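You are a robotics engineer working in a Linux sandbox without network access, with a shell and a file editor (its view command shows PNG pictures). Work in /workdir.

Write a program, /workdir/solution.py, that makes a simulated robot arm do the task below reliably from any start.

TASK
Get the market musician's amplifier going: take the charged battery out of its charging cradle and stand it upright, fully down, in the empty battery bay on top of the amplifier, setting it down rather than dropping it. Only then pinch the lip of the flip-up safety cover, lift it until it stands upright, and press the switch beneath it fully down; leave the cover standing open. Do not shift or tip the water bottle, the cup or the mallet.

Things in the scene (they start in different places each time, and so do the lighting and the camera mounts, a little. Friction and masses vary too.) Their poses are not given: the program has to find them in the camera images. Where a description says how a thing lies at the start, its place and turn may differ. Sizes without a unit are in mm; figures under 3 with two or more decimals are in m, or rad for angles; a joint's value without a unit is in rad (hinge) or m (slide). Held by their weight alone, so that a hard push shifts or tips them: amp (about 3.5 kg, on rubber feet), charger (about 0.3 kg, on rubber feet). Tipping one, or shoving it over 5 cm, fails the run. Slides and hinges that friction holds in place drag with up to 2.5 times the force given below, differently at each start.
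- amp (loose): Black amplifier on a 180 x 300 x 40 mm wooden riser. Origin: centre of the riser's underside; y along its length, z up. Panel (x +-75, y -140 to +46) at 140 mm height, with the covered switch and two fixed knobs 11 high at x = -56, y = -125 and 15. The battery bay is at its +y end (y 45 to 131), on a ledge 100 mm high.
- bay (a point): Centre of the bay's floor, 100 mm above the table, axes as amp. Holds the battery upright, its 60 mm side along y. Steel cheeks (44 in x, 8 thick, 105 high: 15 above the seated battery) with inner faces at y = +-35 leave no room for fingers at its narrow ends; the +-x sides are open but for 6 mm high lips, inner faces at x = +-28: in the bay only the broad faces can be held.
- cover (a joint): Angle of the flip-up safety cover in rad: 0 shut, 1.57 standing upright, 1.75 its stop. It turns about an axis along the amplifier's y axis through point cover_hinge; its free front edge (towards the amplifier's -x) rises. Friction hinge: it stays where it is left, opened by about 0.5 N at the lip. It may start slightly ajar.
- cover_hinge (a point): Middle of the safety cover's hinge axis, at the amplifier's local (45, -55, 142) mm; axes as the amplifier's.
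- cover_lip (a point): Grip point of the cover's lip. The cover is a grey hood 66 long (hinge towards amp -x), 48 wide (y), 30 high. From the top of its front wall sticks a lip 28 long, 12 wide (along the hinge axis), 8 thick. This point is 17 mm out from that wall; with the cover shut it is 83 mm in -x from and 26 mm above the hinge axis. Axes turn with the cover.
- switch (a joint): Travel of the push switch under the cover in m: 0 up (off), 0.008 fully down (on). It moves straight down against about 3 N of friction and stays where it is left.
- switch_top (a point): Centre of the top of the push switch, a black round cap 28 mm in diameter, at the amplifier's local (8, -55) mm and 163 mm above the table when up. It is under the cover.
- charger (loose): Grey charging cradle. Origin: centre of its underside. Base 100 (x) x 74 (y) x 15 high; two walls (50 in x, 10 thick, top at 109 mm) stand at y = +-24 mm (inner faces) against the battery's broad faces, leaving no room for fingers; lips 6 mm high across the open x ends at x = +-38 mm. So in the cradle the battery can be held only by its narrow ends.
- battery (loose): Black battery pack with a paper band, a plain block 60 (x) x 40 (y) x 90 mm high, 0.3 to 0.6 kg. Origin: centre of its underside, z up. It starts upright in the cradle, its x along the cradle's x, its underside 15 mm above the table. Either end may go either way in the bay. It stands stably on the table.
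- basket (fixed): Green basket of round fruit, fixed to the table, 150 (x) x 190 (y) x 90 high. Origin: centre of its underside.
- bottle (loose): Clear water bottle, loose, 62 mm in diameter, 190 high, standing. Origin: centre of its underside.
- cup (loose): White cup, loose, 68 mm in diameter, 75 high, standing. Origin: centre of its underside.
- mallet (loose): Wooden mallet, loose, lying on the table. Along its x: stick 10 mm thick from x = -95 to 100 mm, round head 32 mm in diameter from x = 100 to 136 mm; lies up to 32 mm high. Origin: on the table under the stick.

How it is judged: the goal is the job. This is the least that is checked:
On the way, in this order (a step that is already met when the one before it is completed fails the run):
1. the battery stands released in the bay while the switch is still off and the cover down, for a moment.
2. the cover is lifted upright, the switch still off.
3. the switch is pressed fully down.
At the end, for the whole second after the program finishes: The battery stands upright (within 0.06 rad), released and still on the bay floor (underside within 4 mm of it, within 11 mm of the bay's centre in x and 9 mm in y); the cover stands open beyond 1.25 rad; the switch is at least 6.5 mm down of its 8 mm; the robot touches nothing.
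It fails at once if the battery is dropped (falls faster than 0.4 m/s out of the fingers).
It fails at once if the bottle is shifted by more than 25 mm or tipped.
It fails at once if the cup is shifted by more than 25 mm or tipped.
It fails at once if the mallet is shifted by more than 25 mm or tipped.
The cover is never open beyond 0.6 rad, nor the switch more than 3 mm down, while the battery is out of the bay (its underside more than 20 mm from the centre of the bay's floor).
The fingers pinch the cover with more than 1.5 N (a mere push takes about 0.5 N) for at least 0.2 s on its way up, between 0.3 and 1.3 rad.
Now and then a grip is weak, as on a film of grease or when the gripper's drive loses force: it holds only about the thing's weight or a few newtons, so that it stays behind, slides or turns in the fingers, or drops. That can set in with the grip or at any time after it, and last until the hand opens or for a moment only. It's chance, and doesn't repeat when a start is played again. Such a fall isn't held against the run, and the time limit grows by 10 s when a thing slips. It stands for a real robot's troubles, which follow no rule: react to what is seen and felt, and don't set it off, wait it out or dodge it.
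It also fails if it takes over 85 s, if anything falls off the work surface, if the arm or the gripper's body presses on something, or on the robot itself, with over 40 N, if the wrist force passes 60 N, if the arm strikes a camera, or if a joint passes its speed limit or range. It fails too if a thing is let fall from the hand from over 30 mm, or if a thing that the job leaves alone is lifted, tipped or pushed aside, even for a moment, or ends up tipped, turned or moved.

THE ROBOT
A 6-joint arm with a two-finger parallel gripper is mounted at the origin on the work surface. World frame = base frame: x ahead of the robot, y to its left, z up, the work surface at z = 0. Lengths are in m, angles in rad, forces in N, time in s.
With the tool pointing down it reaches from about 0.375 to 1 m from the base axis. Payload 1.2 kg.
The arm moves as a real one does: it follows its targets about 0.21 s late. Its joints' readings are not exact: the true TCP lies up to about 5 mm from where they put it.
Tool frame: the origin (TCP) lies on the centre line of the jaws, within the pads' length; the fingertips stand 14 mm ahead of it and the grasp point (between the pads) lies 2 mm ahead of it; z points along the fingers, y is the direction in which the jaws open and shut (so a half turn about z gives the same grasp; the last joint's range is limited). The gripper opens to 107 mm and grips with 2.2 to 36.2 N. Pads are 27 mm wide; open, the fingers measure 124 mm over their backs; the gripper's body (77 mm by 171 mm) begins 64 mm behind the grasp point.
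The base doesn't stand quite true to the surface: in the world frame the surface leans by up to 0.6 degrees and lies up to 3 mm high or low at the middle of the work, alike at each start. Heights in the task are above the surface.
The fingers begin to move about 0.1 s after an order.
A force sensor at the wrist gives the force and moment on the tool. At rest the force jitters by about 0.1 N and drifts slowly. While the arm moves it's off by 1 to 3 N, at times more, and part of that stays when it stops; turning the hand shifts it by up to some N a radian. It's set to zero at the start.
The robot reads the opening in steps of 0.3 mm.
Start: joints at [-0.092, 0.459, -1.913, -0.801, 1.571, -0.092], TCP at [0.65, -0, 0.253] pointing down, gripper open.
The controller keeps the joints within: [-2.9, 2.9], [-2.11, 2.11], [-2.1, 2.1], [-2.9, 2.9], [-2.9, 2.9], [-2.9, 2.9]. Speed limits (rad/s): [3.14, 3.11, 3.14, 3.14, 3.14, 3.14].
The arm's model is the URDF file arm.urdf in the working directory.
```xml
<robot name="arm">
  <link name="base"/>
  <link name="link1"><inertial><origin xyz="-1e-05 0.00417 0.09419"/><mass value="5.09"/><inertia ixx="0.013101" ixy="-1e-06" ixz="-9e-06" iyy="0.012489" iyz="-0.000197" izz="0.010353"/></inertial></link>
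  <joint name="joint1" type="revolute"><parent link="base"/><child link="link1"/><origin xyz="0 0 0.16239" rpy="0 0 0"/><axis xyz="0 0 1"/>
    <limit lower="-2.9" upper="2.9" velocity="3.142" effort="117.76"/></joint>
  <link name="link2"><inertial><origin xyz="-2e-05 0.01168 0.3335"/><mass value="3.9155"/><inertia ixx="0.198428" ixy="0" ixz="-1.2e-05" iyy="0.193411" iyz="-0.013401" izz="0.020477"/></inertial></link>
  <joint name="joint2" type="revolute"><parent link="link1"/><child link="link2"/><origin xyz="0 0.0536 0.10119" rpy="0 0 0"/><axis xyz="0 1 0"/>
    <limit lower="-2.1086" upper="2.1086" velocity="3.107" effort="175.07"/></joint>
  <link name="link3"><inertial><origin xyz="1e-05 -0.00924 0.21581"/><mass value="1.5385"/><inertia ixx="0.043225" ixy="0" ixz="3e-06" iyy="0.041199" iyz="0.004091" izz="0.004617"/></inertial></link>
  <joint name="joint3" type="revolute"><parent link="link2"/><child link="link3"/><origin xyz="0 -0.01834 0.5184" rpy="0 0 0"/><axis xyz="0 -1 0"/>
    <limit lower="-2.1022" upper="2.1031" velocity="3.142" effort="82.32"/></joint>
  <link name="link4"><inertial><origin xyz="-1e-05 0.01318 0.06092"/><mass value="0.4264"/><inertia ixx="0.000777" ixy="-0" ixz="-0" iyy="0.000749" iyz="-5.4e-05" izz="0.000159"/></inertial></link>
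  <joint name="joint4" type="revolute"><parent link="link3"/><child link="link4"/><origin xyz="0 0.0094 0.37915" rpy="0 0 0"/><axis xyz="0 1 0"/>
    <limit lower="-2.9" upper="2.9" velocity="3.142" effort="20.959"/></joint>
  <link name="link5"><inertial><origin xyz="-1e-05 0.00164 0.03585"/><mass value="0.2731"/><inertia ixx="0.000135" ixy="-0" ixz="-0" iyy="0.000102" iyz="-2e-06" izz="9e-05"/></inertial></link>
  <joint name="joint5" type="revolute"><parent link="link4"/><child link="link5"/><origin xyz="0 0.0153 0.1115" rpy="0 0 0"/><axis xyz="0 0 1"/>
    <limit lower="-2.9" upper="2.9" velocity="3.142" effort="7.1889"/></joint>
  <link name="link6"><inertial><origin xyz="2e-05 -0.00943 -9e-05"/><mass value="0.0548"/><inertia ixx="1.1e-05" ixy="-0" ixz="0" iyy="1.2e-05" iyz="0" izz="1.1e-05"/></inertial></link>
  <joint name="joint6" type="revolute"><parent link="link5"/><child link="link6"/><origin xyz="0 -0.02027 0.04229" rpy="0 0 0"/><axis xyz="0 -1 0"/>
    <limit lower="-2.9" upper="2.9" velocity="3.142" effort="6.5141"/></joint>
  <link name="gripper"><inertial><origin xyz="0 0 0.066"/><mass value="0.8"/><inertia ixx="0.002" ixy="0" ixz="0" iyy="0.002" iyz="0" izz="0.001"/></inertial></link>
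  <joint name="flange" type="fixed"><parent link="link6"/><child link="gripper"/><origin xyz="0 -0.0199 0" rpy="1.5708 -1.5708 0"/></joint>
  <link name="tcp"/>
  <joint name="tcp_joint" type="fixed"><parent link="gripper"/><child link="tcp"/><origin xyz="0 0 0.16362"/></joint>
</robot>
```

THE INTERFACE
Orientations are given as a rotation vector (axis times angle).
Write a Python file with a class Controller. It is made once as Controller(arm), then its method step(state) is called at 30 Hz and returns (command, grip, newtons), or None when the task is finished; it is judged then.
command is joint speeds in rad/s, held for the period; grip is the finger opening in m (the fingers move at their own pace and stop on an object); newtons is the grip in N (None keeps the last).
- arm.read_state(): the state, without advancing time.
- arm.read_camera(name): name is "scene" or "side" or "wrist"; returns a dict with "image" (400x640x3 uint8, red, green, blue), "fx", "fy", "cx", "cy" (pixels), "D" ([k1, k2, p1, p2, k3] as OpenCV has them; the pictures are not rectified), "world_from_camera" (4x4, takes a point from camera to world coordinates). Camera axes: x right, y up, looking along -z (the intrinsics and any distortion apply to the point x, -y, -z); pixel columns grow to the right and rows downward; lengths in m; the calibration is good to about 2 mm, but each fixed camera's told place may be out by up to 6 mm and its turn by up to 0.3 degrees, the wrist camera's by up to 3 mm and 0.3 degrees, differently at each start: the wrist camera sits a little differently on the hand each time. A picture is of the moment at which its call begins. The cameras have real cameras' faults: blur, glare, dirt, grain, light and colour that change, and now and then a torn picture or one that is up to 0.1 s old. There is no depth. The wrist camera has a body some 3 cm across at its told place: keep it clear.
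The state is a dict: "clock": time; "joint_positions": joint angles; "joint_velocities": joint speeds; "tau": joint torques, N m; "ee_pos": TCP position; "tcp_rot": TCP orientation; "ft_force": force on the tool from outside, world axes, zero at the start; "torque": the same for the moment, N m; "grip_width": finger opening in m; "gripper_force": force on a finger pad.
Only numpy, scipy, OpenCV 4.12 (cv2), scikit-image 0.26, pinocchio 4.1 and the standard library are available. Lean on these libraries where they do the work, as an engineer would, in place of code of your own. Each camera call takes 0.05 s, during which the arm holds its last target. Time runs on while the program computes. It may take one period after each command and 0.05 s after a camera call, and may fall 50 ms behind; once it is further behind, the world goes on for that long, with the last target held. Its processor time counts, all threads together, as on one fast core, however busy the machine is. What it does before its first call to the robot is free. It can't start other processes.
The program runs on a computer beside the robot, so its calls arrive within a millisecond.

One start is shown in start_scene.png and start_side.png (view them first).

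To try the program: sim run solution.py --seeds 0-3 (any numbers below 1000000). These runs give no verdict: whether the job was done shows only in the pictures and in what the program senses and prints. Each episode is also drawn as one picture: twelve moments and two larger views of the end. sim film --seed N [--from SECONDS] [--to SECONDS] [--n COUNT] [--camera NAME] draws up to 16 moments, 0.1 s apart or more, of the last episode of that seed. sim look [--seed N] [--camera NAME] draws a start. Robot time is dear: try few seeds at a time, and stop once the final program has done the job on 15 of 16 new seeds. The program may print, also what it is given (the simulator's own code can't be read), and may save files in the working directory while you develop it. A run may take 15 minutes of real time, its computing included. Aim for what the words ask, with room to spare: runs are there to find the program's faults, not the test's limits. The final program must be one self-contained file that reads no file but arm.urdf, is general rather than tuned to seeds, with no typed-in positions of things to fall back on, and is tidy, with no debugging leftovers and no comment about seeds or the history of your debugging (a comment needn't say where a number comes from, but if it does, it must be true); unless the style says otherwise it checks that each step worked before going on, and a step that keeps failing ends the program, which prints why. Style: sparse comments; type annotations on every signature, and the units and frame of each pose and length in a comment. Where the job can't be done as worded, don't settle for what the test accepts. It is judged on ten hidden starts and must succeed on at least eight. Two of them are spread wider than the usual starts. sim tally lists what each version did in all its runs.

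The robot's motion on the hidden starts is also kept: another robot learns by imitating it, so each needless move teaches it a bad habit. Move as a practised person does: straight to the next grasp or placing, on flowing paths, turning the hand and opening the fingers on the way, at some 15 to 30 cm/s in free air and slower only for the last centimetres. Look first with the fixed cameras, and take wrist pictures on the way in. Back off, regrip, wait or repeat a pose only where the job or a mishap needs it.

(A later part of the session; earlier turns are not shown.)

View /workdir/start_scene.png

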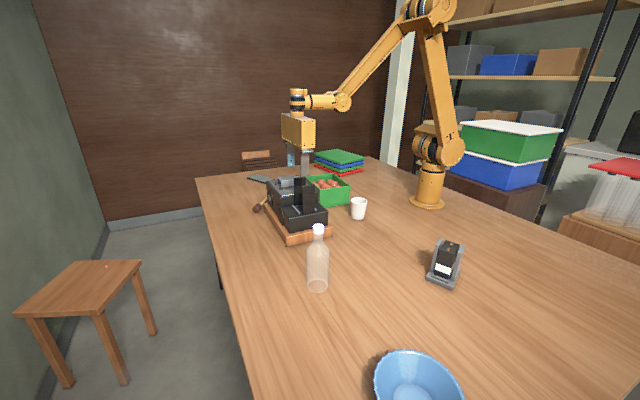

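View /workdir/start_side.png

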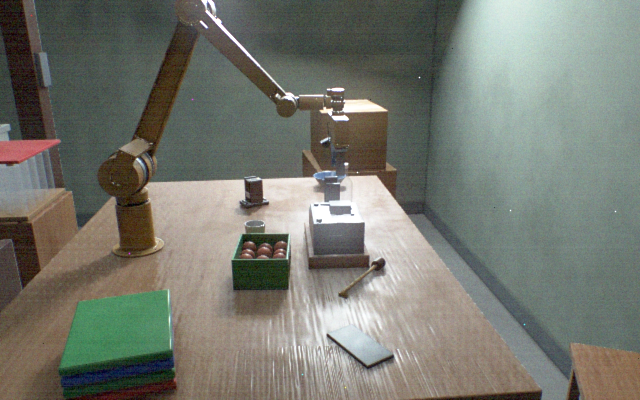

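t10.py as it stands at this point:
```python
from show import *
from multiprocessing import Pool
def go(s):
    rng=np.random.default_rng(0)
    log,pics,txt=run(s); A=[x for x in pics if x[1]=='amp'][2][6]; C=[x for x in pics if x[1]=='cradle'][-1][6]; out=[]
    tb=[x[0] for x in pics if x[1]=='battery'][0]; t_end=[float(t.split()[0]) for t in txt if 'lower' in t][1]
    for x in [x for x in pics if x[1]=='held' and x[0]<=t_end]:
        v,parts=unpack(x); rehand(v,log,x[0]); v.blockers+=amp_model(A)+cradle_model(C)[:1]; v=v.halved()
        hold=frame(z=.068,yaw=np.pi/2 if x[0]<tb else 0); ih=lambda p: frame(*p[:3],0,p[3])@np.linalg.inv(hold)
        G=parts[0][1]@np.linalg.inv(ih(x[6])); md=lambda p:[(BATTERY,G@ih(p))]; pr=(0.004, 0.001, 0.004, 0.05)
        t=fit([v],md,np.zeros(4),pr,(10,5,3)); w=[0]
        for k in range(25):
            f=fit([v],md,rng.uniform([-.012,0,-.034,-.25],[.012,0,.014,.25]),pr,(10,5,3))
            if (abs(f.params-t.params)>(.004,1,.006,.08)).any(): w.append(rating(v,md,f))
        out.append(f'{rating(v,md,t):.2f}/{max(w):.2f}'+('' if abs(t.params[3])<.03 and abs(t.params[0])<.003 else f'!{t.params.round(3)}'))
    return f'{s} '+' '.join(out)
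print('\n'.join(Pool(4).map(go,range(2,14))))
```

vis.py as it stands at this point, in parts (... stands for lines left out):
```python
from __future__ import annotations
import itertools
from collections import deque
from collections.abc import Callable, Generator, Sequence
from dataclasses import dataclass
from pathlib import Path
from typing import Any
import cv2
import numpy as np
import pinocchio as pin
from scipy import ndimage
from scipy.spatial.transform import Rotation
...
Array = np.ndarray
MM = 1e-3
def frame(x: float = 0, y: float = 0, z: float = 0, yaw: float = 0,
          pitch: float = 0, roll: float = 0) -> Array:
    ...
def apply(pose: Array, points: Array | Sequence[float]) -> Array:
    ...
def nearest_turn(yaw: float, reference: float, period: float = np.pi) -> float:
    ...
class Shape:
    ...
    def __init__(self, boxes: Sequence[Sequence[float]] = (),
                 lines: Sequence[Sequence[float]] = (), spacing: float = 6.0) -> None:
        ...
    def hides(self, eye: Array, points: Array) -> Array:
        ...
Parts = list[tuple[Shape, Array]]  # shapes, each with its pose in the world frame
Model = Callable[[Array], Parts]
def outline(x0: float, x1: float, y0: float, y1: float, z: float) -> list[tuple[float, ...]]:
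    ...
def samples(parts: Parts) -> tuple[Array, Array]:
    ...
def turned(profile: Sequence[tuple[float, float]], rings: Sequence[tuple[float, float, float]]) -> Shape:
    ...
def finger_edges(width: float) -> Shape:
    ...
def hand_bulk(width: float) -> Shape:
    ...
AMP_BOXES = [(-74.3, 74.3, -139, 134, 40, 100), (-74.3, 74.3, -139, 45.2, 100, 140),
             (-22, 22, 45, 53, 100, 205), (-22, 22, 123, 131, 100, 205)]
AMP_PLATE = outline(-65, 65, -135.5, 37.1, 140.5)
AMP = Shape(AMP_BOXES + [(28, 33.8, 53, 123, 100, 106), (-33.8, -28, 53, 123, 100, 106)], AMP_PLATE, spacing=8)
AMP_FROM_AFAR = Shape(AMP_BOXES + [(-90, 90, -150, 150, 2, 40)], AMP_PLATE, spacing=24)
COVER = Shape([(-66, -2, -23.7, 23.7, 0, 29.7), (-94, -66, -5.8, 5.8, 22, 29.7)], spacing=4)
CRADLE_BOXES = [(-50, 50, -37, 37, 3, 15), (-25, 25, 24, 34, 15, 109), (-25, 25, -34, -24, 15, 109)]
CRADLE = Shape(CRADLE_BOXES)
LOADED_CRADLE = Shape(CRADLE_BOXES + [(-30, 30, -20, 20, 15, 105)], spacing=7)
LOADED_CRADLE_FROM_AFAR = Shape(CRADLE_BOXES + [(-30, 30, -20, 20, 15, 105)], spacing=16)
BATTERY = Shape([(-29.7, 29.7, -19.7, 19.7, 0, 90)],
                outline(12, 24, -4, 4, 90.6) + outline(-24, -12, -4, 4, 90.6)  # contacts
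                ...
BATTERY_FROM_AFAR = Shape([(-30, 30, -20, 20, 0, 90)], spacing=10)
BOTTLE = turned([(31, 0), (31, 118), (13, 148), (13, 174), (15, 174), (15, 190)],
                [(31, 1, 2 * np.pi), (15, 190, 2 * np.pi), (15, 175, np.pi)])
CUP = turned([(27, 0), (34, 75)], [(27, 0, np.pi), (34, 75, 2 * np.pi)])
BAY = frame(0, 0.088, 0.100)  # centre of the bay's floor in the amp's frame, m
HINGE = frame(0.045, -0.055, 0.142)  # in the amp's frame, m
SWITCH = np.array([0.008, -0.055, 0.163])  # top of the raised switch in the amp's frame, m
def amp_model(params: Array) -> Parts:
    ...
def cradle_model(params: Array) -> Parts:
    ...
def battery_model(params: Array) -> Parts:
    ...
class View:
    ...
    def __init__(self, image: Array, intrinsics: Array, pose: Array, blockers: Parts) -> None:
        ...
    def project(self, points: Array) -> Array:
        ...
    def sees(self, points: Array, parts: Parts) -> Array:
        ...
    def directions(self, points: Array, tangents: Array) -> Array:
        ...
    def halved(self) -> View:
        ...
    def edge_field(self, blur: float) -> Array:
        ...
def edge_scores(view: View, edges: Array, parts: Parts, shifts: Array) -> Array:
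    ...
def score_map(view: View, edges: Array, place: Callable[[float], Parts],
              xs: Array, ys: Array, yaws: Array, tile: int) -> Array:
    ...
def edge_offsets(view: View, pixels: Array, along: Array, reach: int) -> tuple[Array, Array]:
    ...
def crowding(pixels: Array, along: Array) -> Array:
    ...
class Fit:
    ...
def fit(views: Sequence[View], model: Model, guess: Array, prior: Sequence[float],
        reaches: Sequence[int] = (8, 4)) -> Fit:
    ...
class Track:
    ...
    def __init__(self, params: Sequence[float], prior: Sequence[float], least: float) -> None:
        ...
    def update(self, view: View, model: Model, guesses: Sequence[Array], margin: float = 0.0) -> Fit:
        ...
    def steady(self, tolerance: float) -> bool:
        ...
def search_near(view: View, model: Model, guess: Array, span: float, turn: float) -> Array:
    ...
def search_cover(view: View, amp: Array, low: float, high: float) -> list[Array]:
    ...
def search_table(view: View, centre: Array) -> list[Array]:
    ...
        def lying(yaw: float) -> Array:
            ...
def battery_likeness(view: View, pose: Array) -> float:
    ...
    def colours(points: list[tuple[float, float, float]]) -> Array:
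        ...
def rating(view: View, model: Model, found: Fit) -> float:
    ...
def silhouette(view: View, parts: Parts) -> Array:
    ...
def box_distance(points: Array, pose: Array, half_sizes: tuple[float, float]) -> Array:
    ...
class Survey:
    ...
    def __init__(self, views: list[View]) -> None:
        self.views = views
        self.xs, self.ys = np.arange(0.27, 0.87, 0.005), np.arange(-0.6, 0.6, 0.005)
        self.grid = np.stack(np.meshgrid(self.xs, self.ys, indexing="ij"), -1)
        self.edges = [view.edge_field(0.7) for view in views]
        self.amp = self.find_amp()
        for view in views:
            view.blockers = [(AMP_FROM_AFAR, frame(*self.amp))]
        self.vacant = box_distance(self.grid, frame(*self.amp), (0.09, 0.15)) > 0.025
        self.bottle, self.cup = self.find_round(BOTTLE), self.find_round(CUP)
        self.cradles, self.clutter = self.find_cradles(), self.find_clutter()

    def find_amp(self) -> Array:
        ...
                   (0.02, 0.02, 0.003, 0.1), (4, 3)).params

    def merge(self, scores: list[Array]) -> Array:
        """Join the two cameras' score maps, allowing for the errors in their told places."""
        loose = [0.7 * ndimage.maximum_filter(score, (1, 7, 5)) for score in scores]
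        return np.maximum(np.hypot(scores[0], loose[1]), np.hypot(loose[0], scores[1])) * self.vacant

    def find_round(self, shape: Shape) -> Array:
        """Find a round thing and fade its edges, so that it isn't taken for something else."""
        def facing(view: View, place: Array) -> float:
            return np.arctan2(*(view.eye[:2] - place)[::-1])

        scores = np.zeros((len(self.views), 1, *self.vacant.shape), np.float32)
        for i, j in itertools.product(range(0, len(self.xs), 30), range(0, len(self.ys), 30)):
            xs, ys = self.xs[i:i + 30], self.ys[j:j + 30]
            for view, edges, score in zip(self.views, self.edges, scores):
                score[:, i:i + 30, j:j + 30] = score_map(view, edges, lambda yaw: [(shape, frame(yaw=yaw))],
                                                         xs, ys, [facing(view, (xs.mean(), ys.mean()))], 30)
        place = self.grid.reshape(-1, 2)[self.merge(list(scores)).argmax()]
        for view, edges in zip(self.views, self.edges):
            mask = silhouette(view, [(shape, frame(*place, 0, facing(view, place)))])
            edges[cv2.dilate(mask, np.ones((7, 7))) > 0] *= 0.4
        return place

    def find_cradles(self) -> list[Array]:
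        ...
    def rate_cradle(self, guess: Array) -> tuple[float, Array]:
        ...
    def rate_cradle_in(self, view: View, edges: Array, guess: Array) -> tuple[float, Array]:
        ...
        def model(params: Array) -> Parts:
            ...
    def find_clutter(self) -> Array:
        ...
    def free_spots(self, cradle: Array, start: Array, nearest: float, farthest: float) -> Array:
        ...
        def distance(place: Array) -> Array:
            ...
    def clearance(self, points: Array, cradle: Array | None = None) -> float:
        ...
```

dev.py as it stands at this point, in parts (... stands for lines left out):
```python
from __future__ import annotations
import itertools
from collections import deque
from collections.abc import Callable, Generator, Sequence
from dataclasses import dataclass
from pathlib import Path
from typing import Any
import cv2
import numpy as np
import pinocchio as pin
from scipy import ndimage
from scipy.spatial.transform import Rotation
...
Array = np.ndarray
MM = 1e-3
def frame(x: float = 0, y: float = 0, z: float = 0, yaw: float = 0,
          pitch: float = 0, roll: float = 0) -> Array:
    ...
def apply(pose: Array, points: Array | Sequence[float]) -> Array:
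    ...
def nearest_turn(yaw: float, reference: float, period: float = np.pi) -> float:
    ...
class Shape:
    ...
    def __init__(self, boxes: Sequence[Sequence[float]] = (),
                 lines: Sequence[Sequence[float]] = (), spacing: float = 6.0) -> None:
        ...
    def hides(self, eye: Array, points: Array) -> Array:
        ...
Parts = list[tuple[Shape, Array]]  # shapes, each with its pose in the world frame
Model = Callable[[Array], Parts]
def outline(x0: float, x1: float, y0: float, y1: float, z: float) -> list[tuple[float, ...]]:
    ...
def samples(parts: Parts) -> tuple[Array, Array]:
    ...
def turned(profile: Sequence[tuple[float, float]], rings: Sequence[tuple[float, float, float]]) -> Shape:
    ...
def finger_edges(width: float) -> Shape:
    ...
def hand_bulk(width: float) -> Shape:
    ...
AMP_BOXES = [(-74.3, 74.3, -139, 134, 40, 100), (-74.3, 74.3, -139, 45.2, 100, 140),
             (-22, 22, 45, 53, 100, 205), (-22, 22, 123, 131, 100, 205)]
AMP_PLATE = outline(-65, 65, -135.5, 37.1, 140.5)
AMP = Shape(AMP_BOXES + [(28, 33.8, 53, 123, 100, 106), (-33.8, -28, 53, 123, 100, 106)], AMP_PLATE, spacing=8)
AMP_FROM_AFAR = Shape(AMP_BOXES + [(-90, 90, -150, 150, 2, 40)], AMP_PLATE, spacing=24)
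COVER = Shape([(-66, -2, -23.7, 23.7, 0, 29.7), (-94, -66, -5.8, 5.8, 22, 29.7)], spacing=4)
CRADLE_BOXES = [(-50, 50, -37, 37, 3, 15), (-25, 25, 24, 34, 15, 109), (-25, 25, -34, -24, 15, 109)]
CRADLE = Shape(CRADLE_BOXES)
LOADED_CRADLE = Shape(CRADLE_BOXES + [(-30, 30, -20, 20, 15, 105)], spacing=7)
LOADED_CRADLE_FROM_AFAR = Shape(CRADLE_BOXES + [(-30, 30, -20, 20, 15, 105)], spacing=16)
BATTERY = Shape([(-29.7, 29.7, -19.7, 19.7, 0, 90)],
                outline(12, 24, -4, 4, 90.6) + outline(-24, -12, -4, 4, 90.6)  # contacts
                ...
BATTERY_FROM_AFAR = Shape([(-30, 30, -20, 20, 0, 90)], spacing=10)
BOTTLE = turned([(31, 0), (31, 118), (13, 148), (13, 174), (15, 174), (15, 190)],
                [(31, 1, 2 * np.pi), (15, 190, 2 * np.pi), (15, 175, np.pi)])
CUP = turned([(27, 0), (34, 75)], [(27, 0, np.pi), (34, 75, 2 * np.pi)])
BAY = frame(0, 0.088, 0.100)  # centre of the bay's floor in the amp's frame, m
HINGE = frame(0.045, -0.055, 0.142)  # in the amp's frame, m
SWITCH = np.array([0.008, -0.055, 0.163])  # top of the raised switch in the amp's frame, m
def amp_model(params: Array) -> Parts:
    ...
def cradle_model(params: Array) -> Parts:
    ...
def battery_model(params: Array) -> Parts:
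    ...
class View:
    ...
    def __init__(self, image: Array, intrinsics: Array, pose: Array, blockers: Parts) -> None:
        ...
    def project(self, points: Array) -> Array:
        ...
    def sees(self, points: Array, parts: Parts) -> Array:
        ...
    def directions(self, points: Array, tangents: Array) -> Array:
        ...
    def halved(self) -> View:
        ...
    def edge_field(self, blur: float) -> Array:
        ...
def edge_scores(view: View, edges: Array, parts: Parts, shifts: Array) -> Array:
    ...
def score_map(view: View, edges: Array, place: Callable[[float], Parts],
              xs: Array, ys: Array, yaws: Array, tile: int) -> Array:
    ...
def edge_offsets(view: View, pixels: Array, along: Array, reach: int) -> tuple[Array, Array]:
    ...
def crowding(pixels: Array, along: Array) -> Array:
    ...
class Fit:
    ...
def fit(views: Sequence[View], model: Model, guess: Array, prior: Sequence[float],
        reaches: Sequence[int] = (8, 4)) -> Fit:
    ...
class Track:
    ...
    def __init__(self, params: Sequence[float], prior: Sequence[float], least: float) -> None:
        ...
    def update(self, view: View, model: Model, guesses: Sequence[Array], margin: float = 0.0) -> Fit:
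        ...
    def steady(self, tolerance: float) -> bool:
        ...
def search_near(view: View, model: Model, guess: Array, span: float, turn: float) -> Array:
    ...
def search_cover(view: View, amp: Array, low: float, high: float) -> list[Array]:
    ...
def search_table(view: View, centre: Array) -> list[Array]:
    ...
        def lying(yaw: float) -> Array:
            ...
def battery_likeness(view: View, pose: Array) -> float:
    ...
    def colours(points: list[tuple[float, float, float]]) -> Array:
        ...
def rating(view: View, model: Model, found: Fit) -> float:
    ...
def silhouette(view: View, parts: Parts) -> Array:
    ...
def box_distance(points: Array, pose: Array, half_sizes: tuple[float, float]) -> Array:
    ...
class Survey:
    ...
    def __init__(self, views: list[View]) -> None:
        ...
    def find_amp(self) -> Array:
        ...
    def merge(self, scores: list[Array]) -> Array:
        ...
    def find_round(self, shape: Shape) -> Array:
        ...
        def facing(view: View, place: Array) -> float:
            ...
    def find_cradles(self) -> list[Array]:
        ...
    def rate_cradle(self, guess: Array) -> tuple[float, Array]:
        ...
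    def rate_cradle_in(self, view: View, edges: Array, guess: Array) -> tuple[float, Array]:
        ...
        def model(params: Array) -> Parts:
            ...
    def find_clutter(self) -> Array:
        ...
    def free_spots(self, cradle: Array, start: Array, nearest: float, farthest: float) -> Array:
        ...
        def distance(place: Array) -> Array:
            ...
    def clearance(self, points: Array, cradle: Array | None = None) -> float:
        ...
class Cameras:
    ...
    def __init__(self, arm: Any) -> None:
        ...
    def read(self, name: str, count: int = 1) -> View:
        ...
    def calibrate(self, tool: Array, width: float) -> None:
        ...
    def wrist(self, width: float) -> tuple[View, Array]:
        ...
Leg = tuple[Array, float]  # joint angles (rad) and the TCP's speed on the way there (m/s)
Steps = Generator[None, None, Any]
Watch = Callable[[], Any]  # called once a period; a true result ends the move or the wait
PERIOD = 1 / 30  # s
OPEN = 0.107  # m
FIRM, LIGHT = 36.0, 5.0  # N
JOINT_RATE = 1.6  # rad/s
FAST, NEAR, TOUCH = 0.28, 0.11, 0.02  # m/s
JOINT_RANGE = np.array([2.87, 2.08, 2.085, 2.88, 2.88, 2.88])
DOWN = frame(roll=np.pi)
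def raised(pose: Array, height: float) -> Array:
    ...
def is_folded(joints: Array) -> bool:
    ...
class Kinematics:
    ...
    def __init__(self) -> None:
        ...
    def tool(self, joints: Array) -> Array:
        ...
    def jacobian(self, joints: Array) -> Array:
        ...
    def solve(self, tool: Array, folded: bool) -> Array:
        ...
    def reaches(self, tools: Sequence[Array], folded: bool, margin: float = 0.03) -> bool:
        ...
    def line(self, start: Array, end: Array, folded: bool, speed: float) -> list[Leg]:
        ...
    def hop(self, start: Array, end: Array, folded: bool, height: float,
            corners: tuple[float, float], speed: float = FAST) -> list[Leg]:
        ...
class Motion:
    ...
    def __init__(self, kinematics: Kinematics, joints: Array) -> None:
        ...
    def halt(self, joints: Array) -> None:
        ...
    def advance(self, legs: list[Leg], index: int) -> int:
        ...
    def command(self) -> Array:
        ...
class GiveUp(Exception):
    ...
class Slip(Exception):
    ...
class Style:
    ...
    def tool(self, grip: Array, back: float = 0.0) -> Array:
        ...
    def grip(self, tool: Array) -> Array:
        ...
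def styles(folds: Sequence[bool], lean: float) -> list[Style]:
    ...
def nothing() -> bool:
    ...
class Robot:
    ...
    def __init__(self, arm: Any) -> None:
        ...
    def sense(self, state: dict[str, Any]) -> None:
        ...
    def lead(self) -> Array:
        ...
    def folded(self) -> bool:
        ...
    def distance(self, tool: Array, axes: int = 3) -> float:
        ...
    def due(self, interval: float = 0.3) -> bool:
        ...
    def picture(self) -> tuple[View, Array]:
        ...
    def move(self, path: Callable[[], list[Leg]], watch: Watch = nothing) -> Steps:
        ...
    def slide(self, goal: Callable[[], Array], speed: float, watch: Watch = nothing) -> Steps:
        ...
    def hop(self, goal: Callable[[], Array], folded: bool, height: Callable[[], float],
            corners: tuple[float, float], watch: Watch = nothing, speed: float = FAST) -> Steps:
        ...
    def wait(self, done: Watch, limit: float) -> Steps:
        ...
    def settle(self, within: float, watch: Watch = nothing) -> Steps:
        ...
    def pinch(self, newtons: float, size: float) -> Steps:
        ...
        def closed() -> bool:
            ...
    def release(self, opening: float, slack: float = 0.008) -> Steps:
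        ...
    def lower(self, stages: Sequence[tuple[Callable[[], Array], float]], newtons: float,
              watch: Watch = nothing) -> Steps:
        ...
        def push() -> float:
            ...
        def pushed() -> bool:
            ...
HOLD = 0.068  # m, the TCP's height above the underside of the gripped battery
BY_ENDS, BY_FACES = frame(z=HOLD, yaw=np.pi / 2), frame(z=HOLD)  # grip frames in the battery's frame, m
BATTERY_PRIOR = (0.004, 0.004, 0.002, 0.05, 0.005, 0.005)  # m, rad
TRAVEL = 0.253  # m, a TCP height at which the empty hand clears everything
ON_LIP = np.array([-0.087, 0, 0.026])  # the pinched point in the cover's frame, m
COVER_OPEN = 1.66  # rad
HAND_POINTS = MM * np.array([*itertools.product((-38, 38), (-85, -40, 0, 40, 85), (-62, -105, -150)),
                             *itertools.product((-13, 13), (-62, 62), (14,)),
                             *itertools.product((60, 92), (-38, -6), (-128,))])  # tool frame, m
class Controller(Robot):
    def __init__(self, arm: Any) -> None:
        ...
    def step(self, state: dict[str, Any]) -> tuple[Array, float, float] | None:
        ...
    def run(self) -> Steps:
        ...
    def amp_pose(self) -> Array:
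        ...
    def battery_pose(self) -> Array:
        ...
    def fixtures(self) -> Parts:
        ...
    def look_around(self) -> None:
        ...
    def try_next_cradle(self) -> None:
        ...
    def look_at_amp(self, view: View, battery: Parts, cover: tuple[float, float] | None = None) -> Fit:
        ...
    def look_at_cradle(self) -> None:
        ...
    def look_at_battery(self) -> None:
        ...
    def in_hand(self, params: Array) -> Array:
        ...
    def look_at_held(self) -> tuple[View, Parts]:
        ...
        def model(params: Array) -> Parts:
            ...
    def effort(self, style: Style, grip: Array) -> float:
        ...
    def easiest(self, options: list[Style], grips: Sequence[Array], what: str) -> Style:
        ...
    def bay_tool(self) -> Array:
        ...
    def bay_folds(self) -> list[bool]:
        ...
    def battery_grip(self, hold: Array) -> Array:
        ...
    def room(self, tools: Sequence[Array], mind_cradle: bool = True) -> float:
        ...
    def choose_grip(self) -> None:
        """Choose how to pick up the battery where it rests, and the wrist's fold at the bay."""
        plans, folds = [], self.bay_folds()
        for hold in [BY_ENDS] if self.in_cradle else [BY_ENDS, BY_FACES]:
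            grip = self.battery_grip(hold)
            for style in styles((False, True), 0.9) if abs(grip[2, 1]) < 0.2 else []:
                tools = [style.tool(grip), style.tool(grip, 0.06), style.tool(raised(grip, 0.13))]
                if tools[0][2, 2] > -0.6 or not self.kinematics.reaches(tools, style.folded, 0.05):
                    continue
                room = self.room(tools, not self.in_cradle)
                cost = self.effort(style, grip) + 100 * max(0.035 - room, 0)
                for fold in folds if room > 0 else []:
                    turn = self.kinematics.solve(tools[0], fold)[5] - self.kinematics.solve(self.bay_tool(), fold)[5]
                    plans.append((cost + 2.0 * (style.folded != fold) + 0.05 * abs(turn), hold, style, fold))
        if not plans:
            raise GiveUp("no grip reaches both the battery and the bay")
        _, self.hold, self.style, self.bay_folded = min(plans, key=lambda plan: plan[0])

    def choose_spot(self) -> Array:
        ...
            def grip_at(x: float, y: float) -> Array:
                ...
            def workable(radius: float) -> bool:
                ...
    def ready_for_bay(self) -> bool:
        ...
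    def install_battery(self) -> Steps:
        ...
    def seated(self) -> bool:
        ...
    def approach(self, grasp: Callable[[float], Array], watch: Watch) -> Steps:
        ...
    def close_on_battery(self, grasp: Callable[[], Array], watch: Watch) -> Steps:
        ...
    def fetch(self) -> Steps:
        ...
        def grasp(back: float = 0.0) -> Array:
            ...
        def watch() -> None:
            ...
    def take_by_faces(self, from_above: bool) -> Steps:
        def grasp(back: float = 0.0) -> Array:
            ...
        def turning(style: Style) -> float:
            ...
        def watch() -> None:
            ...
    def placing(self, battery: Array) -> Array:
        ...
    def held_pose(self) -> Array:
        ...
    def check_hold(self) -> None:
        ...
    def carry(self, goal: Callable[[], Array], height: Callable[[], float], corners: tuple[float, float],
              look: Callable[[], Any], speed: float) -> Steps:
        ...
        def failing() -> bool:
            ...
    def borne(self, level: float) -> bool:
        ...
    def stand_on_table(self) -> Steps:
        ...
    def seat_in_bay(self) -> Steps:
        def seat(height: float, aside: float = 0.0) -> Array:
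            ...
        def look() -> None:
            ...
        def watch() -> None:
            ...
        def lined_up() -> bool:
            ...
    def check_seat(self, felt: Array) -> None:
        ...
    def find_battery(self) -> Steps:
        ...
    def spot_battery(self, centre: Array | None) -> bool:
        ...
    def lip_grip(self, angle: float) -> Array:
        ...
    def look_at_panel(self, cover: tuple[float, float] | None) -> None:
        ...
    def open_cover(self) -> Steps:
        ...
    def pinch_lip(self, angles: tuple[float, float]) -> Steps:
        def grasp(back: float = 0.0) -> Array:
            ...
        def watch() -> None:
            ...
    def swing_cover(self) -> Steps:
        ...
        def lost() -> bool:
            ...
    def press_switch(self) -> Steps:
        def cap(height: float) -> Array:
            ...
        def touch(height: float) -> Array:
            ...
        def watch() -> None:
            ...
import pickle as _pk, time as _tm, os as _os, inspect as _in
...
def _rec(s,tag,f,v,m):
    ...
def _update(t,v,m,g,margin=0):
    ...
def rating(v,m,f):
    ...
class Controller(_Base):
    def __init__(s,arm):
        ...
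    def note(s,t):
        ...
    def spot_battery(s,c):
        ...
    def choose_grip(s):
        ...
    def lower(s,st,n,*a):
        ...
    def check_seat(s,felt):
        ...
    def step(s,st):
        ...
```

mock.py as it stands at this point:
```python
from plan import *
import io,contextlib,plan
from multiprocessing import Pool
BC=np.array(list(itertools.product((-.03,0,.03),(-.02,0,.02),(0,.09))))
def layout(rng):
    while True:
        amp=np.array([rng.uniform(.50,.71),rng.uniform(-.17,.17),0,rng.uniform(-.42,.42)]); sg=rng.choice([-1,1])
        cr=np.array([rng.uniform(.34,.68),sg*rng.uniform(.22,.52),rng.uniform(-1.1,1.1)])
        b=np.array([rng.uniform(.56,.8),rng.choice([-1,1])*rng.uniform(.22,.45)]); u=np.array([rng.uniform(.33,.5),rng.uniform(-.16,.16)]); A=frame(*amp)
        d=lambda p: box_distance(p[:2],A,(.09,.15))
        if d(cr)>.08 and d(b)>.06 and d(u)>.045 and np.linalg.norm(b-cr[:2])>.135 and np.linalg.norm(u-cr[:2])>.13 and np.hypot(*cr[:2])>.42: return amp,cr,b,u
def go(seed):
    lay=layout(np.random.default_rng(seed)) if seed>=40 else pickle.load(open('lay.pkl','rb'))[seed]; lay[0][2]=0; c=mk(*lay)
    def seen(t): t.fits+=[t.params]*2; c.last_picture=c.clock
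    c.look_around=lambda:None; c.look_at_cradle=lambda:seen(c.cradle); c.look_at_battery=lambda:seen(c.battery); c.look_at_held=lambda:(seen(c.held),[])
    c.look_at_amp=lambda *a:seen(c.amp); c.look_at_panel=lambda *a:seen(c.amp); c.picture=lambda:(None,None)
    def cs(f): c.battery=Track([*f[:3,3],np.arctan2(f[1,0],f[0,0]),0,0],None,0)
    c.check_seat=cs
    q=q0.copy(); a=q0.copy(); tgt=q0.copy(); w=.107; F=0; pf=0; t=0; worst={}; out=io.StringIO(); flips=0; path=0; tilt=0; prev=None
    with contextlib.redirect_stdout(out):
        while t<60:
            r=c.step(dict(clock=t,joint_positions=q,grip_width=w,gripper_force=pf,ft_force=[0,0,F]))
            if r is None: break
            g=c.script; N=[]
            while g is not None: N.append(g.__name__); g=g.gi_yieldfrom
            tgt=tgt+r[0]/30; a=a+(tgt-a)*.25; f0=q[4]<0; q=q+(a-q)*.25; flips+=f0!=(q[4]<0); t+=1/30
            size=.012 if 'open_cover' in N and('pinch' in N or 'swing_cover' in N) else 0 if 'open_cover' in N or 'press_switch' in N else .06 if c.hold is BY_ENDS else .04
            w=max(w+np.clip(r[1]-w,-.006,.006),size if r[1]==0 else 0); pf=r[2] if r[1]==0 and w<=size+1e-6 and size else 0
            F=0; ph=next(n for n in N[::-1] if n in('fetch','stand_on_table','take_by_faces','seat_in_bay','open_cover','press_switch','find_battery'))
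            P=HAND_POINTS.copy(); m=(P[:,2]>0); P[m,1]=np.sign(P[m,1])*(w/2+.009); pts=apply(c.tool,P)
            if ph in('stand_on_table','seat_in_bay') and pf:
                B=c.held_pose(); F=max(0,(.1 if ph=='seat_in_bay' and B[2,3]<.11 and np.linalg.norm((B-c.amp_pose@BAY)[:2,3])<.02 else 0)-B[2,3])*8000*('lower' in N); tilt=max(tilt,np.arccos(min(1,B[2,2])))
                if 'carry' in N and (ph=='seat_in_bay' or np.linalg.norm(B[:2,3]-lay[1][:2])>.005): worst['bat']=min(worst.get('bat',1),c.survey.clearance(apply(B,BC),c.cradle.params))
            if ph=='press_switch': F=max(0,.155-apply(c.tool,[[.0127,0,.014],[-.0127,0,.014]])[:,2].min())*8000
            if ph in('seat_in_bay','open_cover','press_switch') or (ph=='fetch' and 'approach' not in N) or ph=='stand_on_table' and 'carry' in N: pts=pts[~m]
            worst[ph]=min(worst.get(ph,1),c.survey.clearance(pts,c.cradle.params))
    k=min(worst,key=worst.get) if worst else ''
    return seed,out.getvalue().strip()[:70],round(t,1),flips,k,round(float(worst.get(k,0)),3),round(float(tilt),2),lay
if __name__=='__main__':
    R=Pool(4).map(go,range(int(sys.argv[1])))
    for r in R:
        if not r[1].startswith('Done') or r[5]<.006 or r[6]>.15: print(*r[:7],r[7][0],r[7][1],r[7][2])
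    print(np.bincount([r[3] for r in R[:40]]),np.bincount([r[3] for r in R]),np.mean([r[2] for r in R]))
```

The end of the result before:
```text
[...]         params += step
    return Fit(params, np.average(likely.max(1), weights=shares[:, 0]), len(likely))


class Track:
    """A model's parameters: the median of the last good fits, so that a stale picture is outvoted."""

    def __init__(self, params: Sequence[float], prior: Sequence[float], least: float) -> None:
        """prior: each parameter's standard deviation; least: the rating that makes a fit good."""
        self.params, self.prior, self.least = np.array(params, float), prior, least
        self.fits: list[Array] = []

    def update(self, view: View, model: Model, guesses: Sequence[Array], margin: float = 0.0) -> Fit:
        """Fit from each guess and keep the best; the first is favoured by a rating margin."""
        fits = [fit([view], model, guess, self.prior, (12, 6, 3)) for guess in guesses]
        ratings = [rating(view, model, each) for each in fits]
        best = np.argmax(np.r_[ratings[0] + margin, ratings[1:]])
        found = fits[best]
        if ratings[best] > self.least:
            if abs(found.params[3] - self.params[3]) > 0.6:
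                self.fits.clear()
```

```bash
cd /workdir; python - <<'E'
s=open('vis.py').read()
s=s.replace('''        self.bottle, self.cup = self.find_round(BOTTLE), self.find_round(CUP)
        self.cradles, self.clutter = self.find_cradles(), self.find_clutter()
''','''        maps = self.map_round(BOTTLE), self.map_round(CUP)
        self.cradles, self.clutter = self.find_cradles(), self.find_clutter()
        off_cradle = np.linalg.norm(self.grid - self.cradles[0][:2], axis=2) > 0.085
        self.bottle, self.cup = (self.peak(scores * off_cradle) for scores in maps)

    def peak(self, scores: Array) -> Array:
        return self.grid.reshape(-1, 2)[scores.argmax()]
''')
s=s.replace('''    def find_round(self, shape: Shape) -> Array:
        """Find a round thing and fade its edges, so that it isn't taken for something else."""''','''    def map_round(self, shape: Shape) -> Array:
        """Score each place for a round thing, and fade its edges so that it isn't taken for the cradle."""''')
s=s.replace('''        place = self.grid.reshape(-1, 2)[self.merge(list(scores)).argmax()]
''','''        merged = self.merge(list(scores))
        place = self.peak(merged)
''')
s=s.replace('''> 0] *= 0.4
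        return place''','''> 0] *= 0.4
        return merged''')
open('vis.py','w').write(s)
s=open('task.txt').read()
s=s.replace("for fold in folds if room > 0 else []:","for fold in folds if room > 0 or self.in_cradle else []:")
open('task.txt','w').write(s)
s=open('mock.py').read()
s=s.replace("if 'carry' in N and (ph=='seat_in_bay' or np.linalg.norm(B[:2,3]-lay[1][:2])>.005):","if 'carry' in N and np.linalg.norm((B-c.amp_pose@BAY)[:2,3])>.02 and (ph=='seat_in_bay' or np.linalg.norm(B[:2,3]-lay[1][:2])>.005):")
s=s.replace("    for r in R:\n        if not r[1].startswith('Done') or r[5]<.006 or r[6]>.15: print(*r[:7],r[7][0],r[7][1],r[7][2])","    bad=[r for r in R if not r[1].startswith('Done') or r[5]<.006 or r[6]>.15]; print(len(bad))\n    for r in sorted(bad,key=lambda r:r[1].startswith('Done'))[:25]: print(*r[:7],r[7][0],r[7][1],r[7][2])")
open('mock.py','w').write(s)
E
cat util.py | head -30
cat > t10.py <<'E'
from util import *
from multiprocessing import Pool
def go(s):
    d=load(s)
    V=[mkview(d[n],img=d[n]['image']/2+d['more'][0][n]['image']/2) for n in('scene','side')]
    S=Survey(V); return (S.amp,S.cradles[0],S.bottle,S.cup)
R=Pool(4).map(go,range(40)); O=pickle.load(open('lay.pkl','rb'))
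for s,(r,o) in enumerate(zip(R,O)):
    if max(np.abs(a-b).max() for a,b in zip(r,o))>.02: print(s,r,o)
pickle.dump(R,open('lay.pkl','wb'))
E
OMP_NUM_THREADS=1 python t10.py; OMP_NUM_THREADS=1 python mock.py 300
```

```text
import pickle,cv2,numpy as np
np.set_printoptions(precision=4,suppress=True,linewidth=160)
def load(s): return pickle.load(open(f'data/s{s}.pkl','rb'))
def back(c,u,v,z):
    T=c['world_from_camera']; d=T[:3,:3]@np.array([(u-c['cx'])/c['fx'],-(v-c['cy'])/c['fy'],-1]); return T[:3,3]+d*(z-T[2,3])/d[2]
def save(n,im): cv2.imwrite(f'pics/{n}.png',im[:,:,::-1])
def up(im,k): return cv2.resize(im,None,fx=k,fy=k,interpolation=cv2.INTER_CUBIC)
def gam(im,g=0.6): return (255*(im/255.)**g).astype(np.uint8)
def grid(L,n):
    L=list(L)
    while len(L)%n: L.append(np.zeros_like(L[0]))
    return np.vstack([np.hstack(L[i:i+n]) for i in range(0,len(L),n)])
from vis import *
def mkview(c,blockers=(),img=None):
    K=np.array([[c['fx'],0,c['cx']],[0,c['fy'],c['cy']],[0,0,1]])
    im=c['image'] if img is None else img
    im=cv2.undistort(np.sqrt(im.astype(np.float32)/255),K,np.array(c['D']))
    return View(im,K,c['world_from_camera']@np.diag([1,-1,-1,1]),list(blockers))
def tcp(st):
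    T=np.eye(4); T[:3,:3]=Rotation.from_rotvec(st['tcp_rot']).as_matrix(); T[:3,3]=st['ee_pos']; return T
def draw(v,parts,k=2,im=None,col=(255,0,0)):
    if im is None: im=up((v.image.clip(0,1)**1.5*255).astype(np.uint8),k)
    p,t=samples(parts); s=v.sees(p,parts)
    for u in v.project(p[s]): cv2.circle(im,tuple(np.round(((u+.5)*k-.5)*16).astype(int)),16,col,-1,cv2.LINE_AA,4)
    return im
3 (array([ 0.62  , -0.1153, -0.0018,  0.0314]), array([ 0.5377, -0.428 , -0.1491]), array([ 0.735, -0.335]), array([ 0.455, -0.02 ])) (array([ 0.6155, -0.116 , -0.003 , -0.0108]), array([ 0.5377, -0.4281, -0.1744]), array([ 0.735, -0.335]), array([ 0.455, -0.02 ]))
6 (array([ 0.6231, -0.0614,  0.0011, -0.0813]), array([0.6473, 0.296 , 0.0514]), array([0.56, 0.39]), array([ 0.45 , -0.115])) (array([ 0.6234, -0.0604,  0.0012, -0.0805]), array([ 0.6467,  0.2975, -0.0098]), array([0.56, 0.39]), array([ 0.45 , -0.115]))
7 (array([ 0.6697,  0.0123,  0.0002, -0.1687]), array([ 0.4304, -0.3736, -0.1682]), array([0.735, 0.27 ]), array([ 0.4  , -0.045])) (array([ 0.6695,  0.0125, -0.0002, -0.166 ]), array([ 0.4299, -0.3736, -0.1178]), array([0.735, 0.27 ]), array([ 0.4  , -0.045]))
9 (array([ 0.6717,  0.0517,  0.0003, -0.275 ]), array([ 0.4143,  0.2786, -0.7058]), array([ 0.705, -0.275]), array([ 0.39 , -0.135])) (array([ 0.6736,  0.0525, -0.0002, -0.2581]), array([ 0.4141,  0.2792, -0.6715]), array([ 0.705, -0.275]), array([ 0.39 , -0.135]))
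10 (array([ 0.6509,  0.017 ,  0.0029, -0.2269]), array([ 0.4006, -0.3821, -0.1086]), array([0.705, 0.295]), array([ 0.385, -0.015])) (array([ 0.6523,  0.0162,  0.0045, -0.2089]), array([ 0.4005, -0.3809, -0.0745]), array([0.705, 0.295]), array([ 0.385, -0.015]))
11 (array([ 0.5558, -0.0365,  0.0018, -0.2837]), array([ 0.369 ,  0.4146, -0.4521]), array([0.675, 0.28 ]), array([ 0.39, -0.05])) (array([ 0.5563, -0.0353,  0.0032, -0.2842]), array([ 0.3681,  0.4146, -0.4825]), array([0.675, 0.28 ]), array([ 0.39, -0.05]))
12 (array([ 0.5888, -0.0298,  0.0004, -0.2396]), array([ 0.4165, -0.291 , -0.4668]), array([0.745, 0.29 ]), array([0.435, 0.07 ])) (array([ 0.5883, -0.0291, -0.    , -0.2443]), array([ 0.4158, -0.2906, -0.4367]), array([0.745, 0.29 ]), array([0.435, 0.07 ]))
13 (array([ 0.6756,  0.0725,  0.0008, -0.1402]), array([ 0.5702, -0.347 , -0.8776]), array([0.71, 0.32]), array([ 0.485, -0.095])) (array([ 0.6755,  0.0725,  0.001 , -0.1401]), array([ 0.5701, -0.3464, -0.8308]), array([0.71, 0.32]), array([ 0.485, -0.095]))
14 (array([ 0.6557,  0.0022, -0.0033,  0.2118]), array([0.4636, 0.4106, 0.067 ]), array([ 0.72 , -0.325]), array([ 0.41, -0.06])) (array([ 0.6555,  0.0015, -0.0048,  0.2129]), array([0.456 , 0.3842, 0.0089]), array([ 0.72 , -0.325]), array([ 0.41, -0.06]))
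16 (array([ 0.5487,  0.0482, -0.0023, -0.1048]), array([ 0.5747, -0.2358,  0.8769]), array([0.72, 0.27]), array([0.4 , 0.08])) (array([ 0.5481,  0.047 , -0.0033, -0.0927]), array([ 0.5745, -0.2427, -0.7212]), array([0.72, 0.27]), array([0.4 , 0.08]))
18 (array([ 0.5678,  0.0889,  0.0018, -0.2705]), array([ 0.5633,  0.4365, -0.1456]), array([0.685, 0.335]), array([ 0.37, -0.05])) (array([ 0.5685,  0.0904,  0.0026, -0.2712]), array([ 0.5628,  0.4367, -0.1851]), array([0.685, 0.335]), array([ 0.37, -0.05]))
20 (array([ 0.5661,  0.0635, -0.0006,  0.0109]), array([0.525 , 0.3689, 0.2818]), array([0.67 , 0.285]), array([ 0.415, -0.06 ])) (array([ 0.5643,  0.0609, -0.0021,  0.0075]), array([0.5244, 0.3693, 0.2477]), array([0.67 , 0.285]), array([ 0.415, -0.06 ]))
22 (array([0.652 , 0.0163, 0.0015, 0.0952]), array([ 0.4583,  0.2908, -0.0388]), array([ 0.73 , -0.315]), array([0.39, 0.11])) (array([0.6526, 0.017 , 0.0021, 0.0973]), array([ 0.4586,  0.2918, -0.015 ]), array([ 0.73 , -0.315]), array([0.39, 0.11]))
25 (array([ 0.6526, -0.0674,  0.0029, -0.0728]), array([ 0.48  , -0.4544,  0.4807]), array([0.7  , 0.265]), array([ 0.4 , -0.01])) (array([ 0.653, -0.067,  0.004, -0.074]), array([ 0.4798, -0.4529,  0.5172]), array([0.7  , 0.265]), array([ 0.4 , -0.01]))
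26 (array([ 0.603 , -0.0764, -0.0024,  0.1171]), array([ 0.55  ,  0.3474, -0.5086]), array([ 0.745, -0.305]), array([0.415, 0.06 ])) (array([ 0.6034, -0.0756, -0.0036,  0.12  ]), array([ 0.5495,  0.3475, -0.5326]), array([ 0.745, -0.305]), array([0.415, 0.06 ]))
31 (array([ 0.5887, -0.1012, -0.0003,  0.0548]), array([ 0.4204, -0.3271, -0.0446]), array([ 0.69 , -0.325]), array([0.425, 0.045])) (array([ 0.5895, -0.1014, -0.0003,  0.0621]), array([ 0.4199, -0.3267,  0.0028]), array([ 0.69 , -0.325]), array([0.425, 0.045]))
32 (array([ 0.5718,  0.0159,  0.004 , -0.0929]), array([0.5048, 0.4943, 0.2361]), array([0.66, 0.31]), array([ 0.405, -0.035])) (array([ 0.5717,  0.0151,  0.0056, -0.0884]), array([0.5049, 0.4943, 0.2369]), array([0.66, 0.31]), array([0.475, 0.46 ]))
33 (array([ 0.6219, -0.1367,  0.0002,  0.1303]), array([ 0.5337,  0.4146, -0.214 ]), array([ 0.67, -0.36]), array([ 0.44, -0.05])) (array([ 0.6217, -0.1361,  0.0005,  0.1308]), array([ 0.5334,  0.4147, -0.2367]), array([ 0.67, -0.36]), array([ 0.44, -0.05]))
34 (array([ 0.5999, -0.0061,  0.0016,  0.0892]), array([0.4083, 0.3546, 0.8869]), array([0.69 , 0.265]), array([ 0.305, -0.205])) (array([ 0.6002, -0.0053,  0.0025,  0.0875]), array([0.4089, 0.3561, 0.736 ]), array([0.69 , 0.265]), array([0.355, 0.33 ]))
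39 (array([ 0.5894,  0.0993, -0.0024, -0.1058]), array([ 0.6096,  0.3604, -0.16  ]), array([ 0.6  , -0.455]), array([0.44, 0.08])) (array([ 0.5891,  0.0986, -0.0036, -0.1046]), array([ 0.6091,  0.3604, -0.1921]), array([ 0.6  , -0.455]), array([0.44, 0.08]))
300
0 Done: the battery is in the bay, the cover stands open and the switch  20.8 0 bat 0.0 0.0 [ 0.656  0.122  0.    -0.098] [ 0.602 -0.39  -0.418] [0.715 0.335]
1 Done: the battery is in the bay, the cover stands open and the switch  21.1 1 bat 0.0 0.0 [0.576 0.024 0.    0.241] [0.484 0.42  0.008] [0.74  0.355]
2 Done: the battery is in the bay, the cover stands open and the switch  21.0 0 bat 0.0 0.0 [ 0.666  0.069  0.    -0.243] [ 0.457 -0.324 -0.333] [0.74  0.295]
3 Done: the battery is in the bay, the cover stands open and the switch  21.3 1 bat 0.001 0.0 [ 0.62  -0.115  0.     0.031] [ 0.538 -0.428 -0.149] [ 0.735 -0.335]
4 Done: the battery is in the bay, the cover stands open and the switch  20.6 0 bat 0.0 0.0 [ 0.668 -0.069  0.    -0.259] [ 0.613 -0.344 -0.151] [0.74 0.24]
5 Done: the battery is in the bay, the cover stands open and the switch  21.2 1 bat 0.0 0.05 [ 0.585  0.076  0.    -0.144] [ 0.406  0.402 -0.492] [ 0.72  -0.335]
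6 Done: the battery is in the bay, the cover stands open and the switch  19.6 0 bat 0.0 0.0 [ 0.623 -0.061  0.    -0.081] [0.647 0.296 0.051] [0.56 0.39]
7 Done: the battery is in the bay, the cover stands open and the switch  21.2 0 bat 0.0 0.0 [ 0.67   0.012  0.    -0.169] [ 0.43  -0.374 -0.168] [0.735 0.27 ]
8 Done: the battery is in the bay, the cover stands open and the switch  21.4 1 bat 0.001 0.0 [0.532 0.154 0.    0.164] [0.515 0.386 0.226] [0.71 0.31]
9 Done: the battery is in the bay, the cover stands open and the switch  20.0 0 bat 0.0 0.0 [ 0.672  0.052  0.    -0.275] [ 0.414  0.279 -0.706] [ 0.705 -0.275]
10 Done: the battery is in the bay, the cover stands open and the switch  21.5 0 bat 0.0 0.0 [ 0.651  0.017  0.    -0.227] [ 0.401 -0.382 -0.109] [0.705 0.295]
11 Done: the battery is in the bay, the cover stands open and the switch  21.5 1 bat 0.0 0.0 [ 0.556 -0.036  0.    -0.284] [ 0.369  0.415 -0.452] [0.675 0.28 ]
12 Done: the battery is in the bay, the cover stands open and the switch  21.4 1 bat 0.0 0.03 [ 0.589 -0.03   0.    -0.24 ] [ 0.417 -0.291 -0.467] [0.745 0.29 ]
13 Done: the battery is in the bay, the cover stands open and the switch  20.4 0 bat 0.0 0.0 [ 0.676  0.072  0.    -0.14 ] [ 0.57  -0.347 -0.878] [0.71 0.32]
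14 Done: the battery is in the bay, the cover stands open and the switch  20.3 0 bat 0.0 0.0 [0.656 0.002 0.    0.212] [0.464 0.411 0.067] [ 0.72  -0.325]
15 Done: the battery is in the bay, the cover stands open and the switch  20.0 0 bat 0.0 0.0 [ 0.641  0.13   0.    -0.274] [ 0.418  0.261 -0.436] [0.705 0.335]
16 Done: the battery is in the bay, the cover stands open and the switch  21.3 1 bat 0.001 0.0 [ 0.549  0.048  0.    -0.105] [ 0.575 -0.236  0.877] [0.72 0.27]
17 Done: the battery is in the bay, the cover stands open and the switch  21.6 0 bat 0.0 0.0 [0.644 0.043 0.    0.072] [ 0.5   -0.407 -0.317] [ 0.655 -0.32 ]
18 Done: the battery is in the bay, the cover stands open and the switch  23.8 1 bat 0.0 0.06 [ 0.568  0.089  0.    -0.271] [ 0.563  0.437 -0.146] [0.685 0.335]
19 Done: the battery is in the bay, the cover stands open and the switch  20.2 0 bat 0.0 0.0 [ 0.647 -0.066  0.    -0.263] [0.509 0.349 0.255] [ 0.725 -0.325]
20 Done: the battery is in the bay, the cover stands open and the switch  21.3 1 bat 0.001 0.0 [0.566 0.063 0.    0.011] [0.525 0.369 0.282] [0.67  0.285]
21 Done: the battery is in the bay, the cover stands open and the switch  19.8 0 bat 0.0 0.0 [ 0.608  0.038  0.    -0.241] [ 0.467  0.308 -0.732] [ 0.715 -0.31 ]
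22 Done: the battery is in the bay, the cover stands open and the switch  19.7 0 bat 0.0 0.0 [0.652 0.016 0.    0.095] [ 0.458  0.291 -0.039] [ 0.73  -0.315]
23 Done: the battery is in the bay, the cover stands open and the switch  21.1 0 bat 0.0 0.0 [ 0.627 -0.078  0.    -0.242] [ 0.431 -0.431 -0.421] [0.695 0.335]
24 Done: the battery is in the bay, the cover stands open and the switch  24.2 1 bat 0.0 0.07 [ 0.58  -0.086  0.     0.007] [ 0.556 -0.408 -0.643] [0.72 0.28]
[20 20] [161 127  12] 21.315666666666665
```

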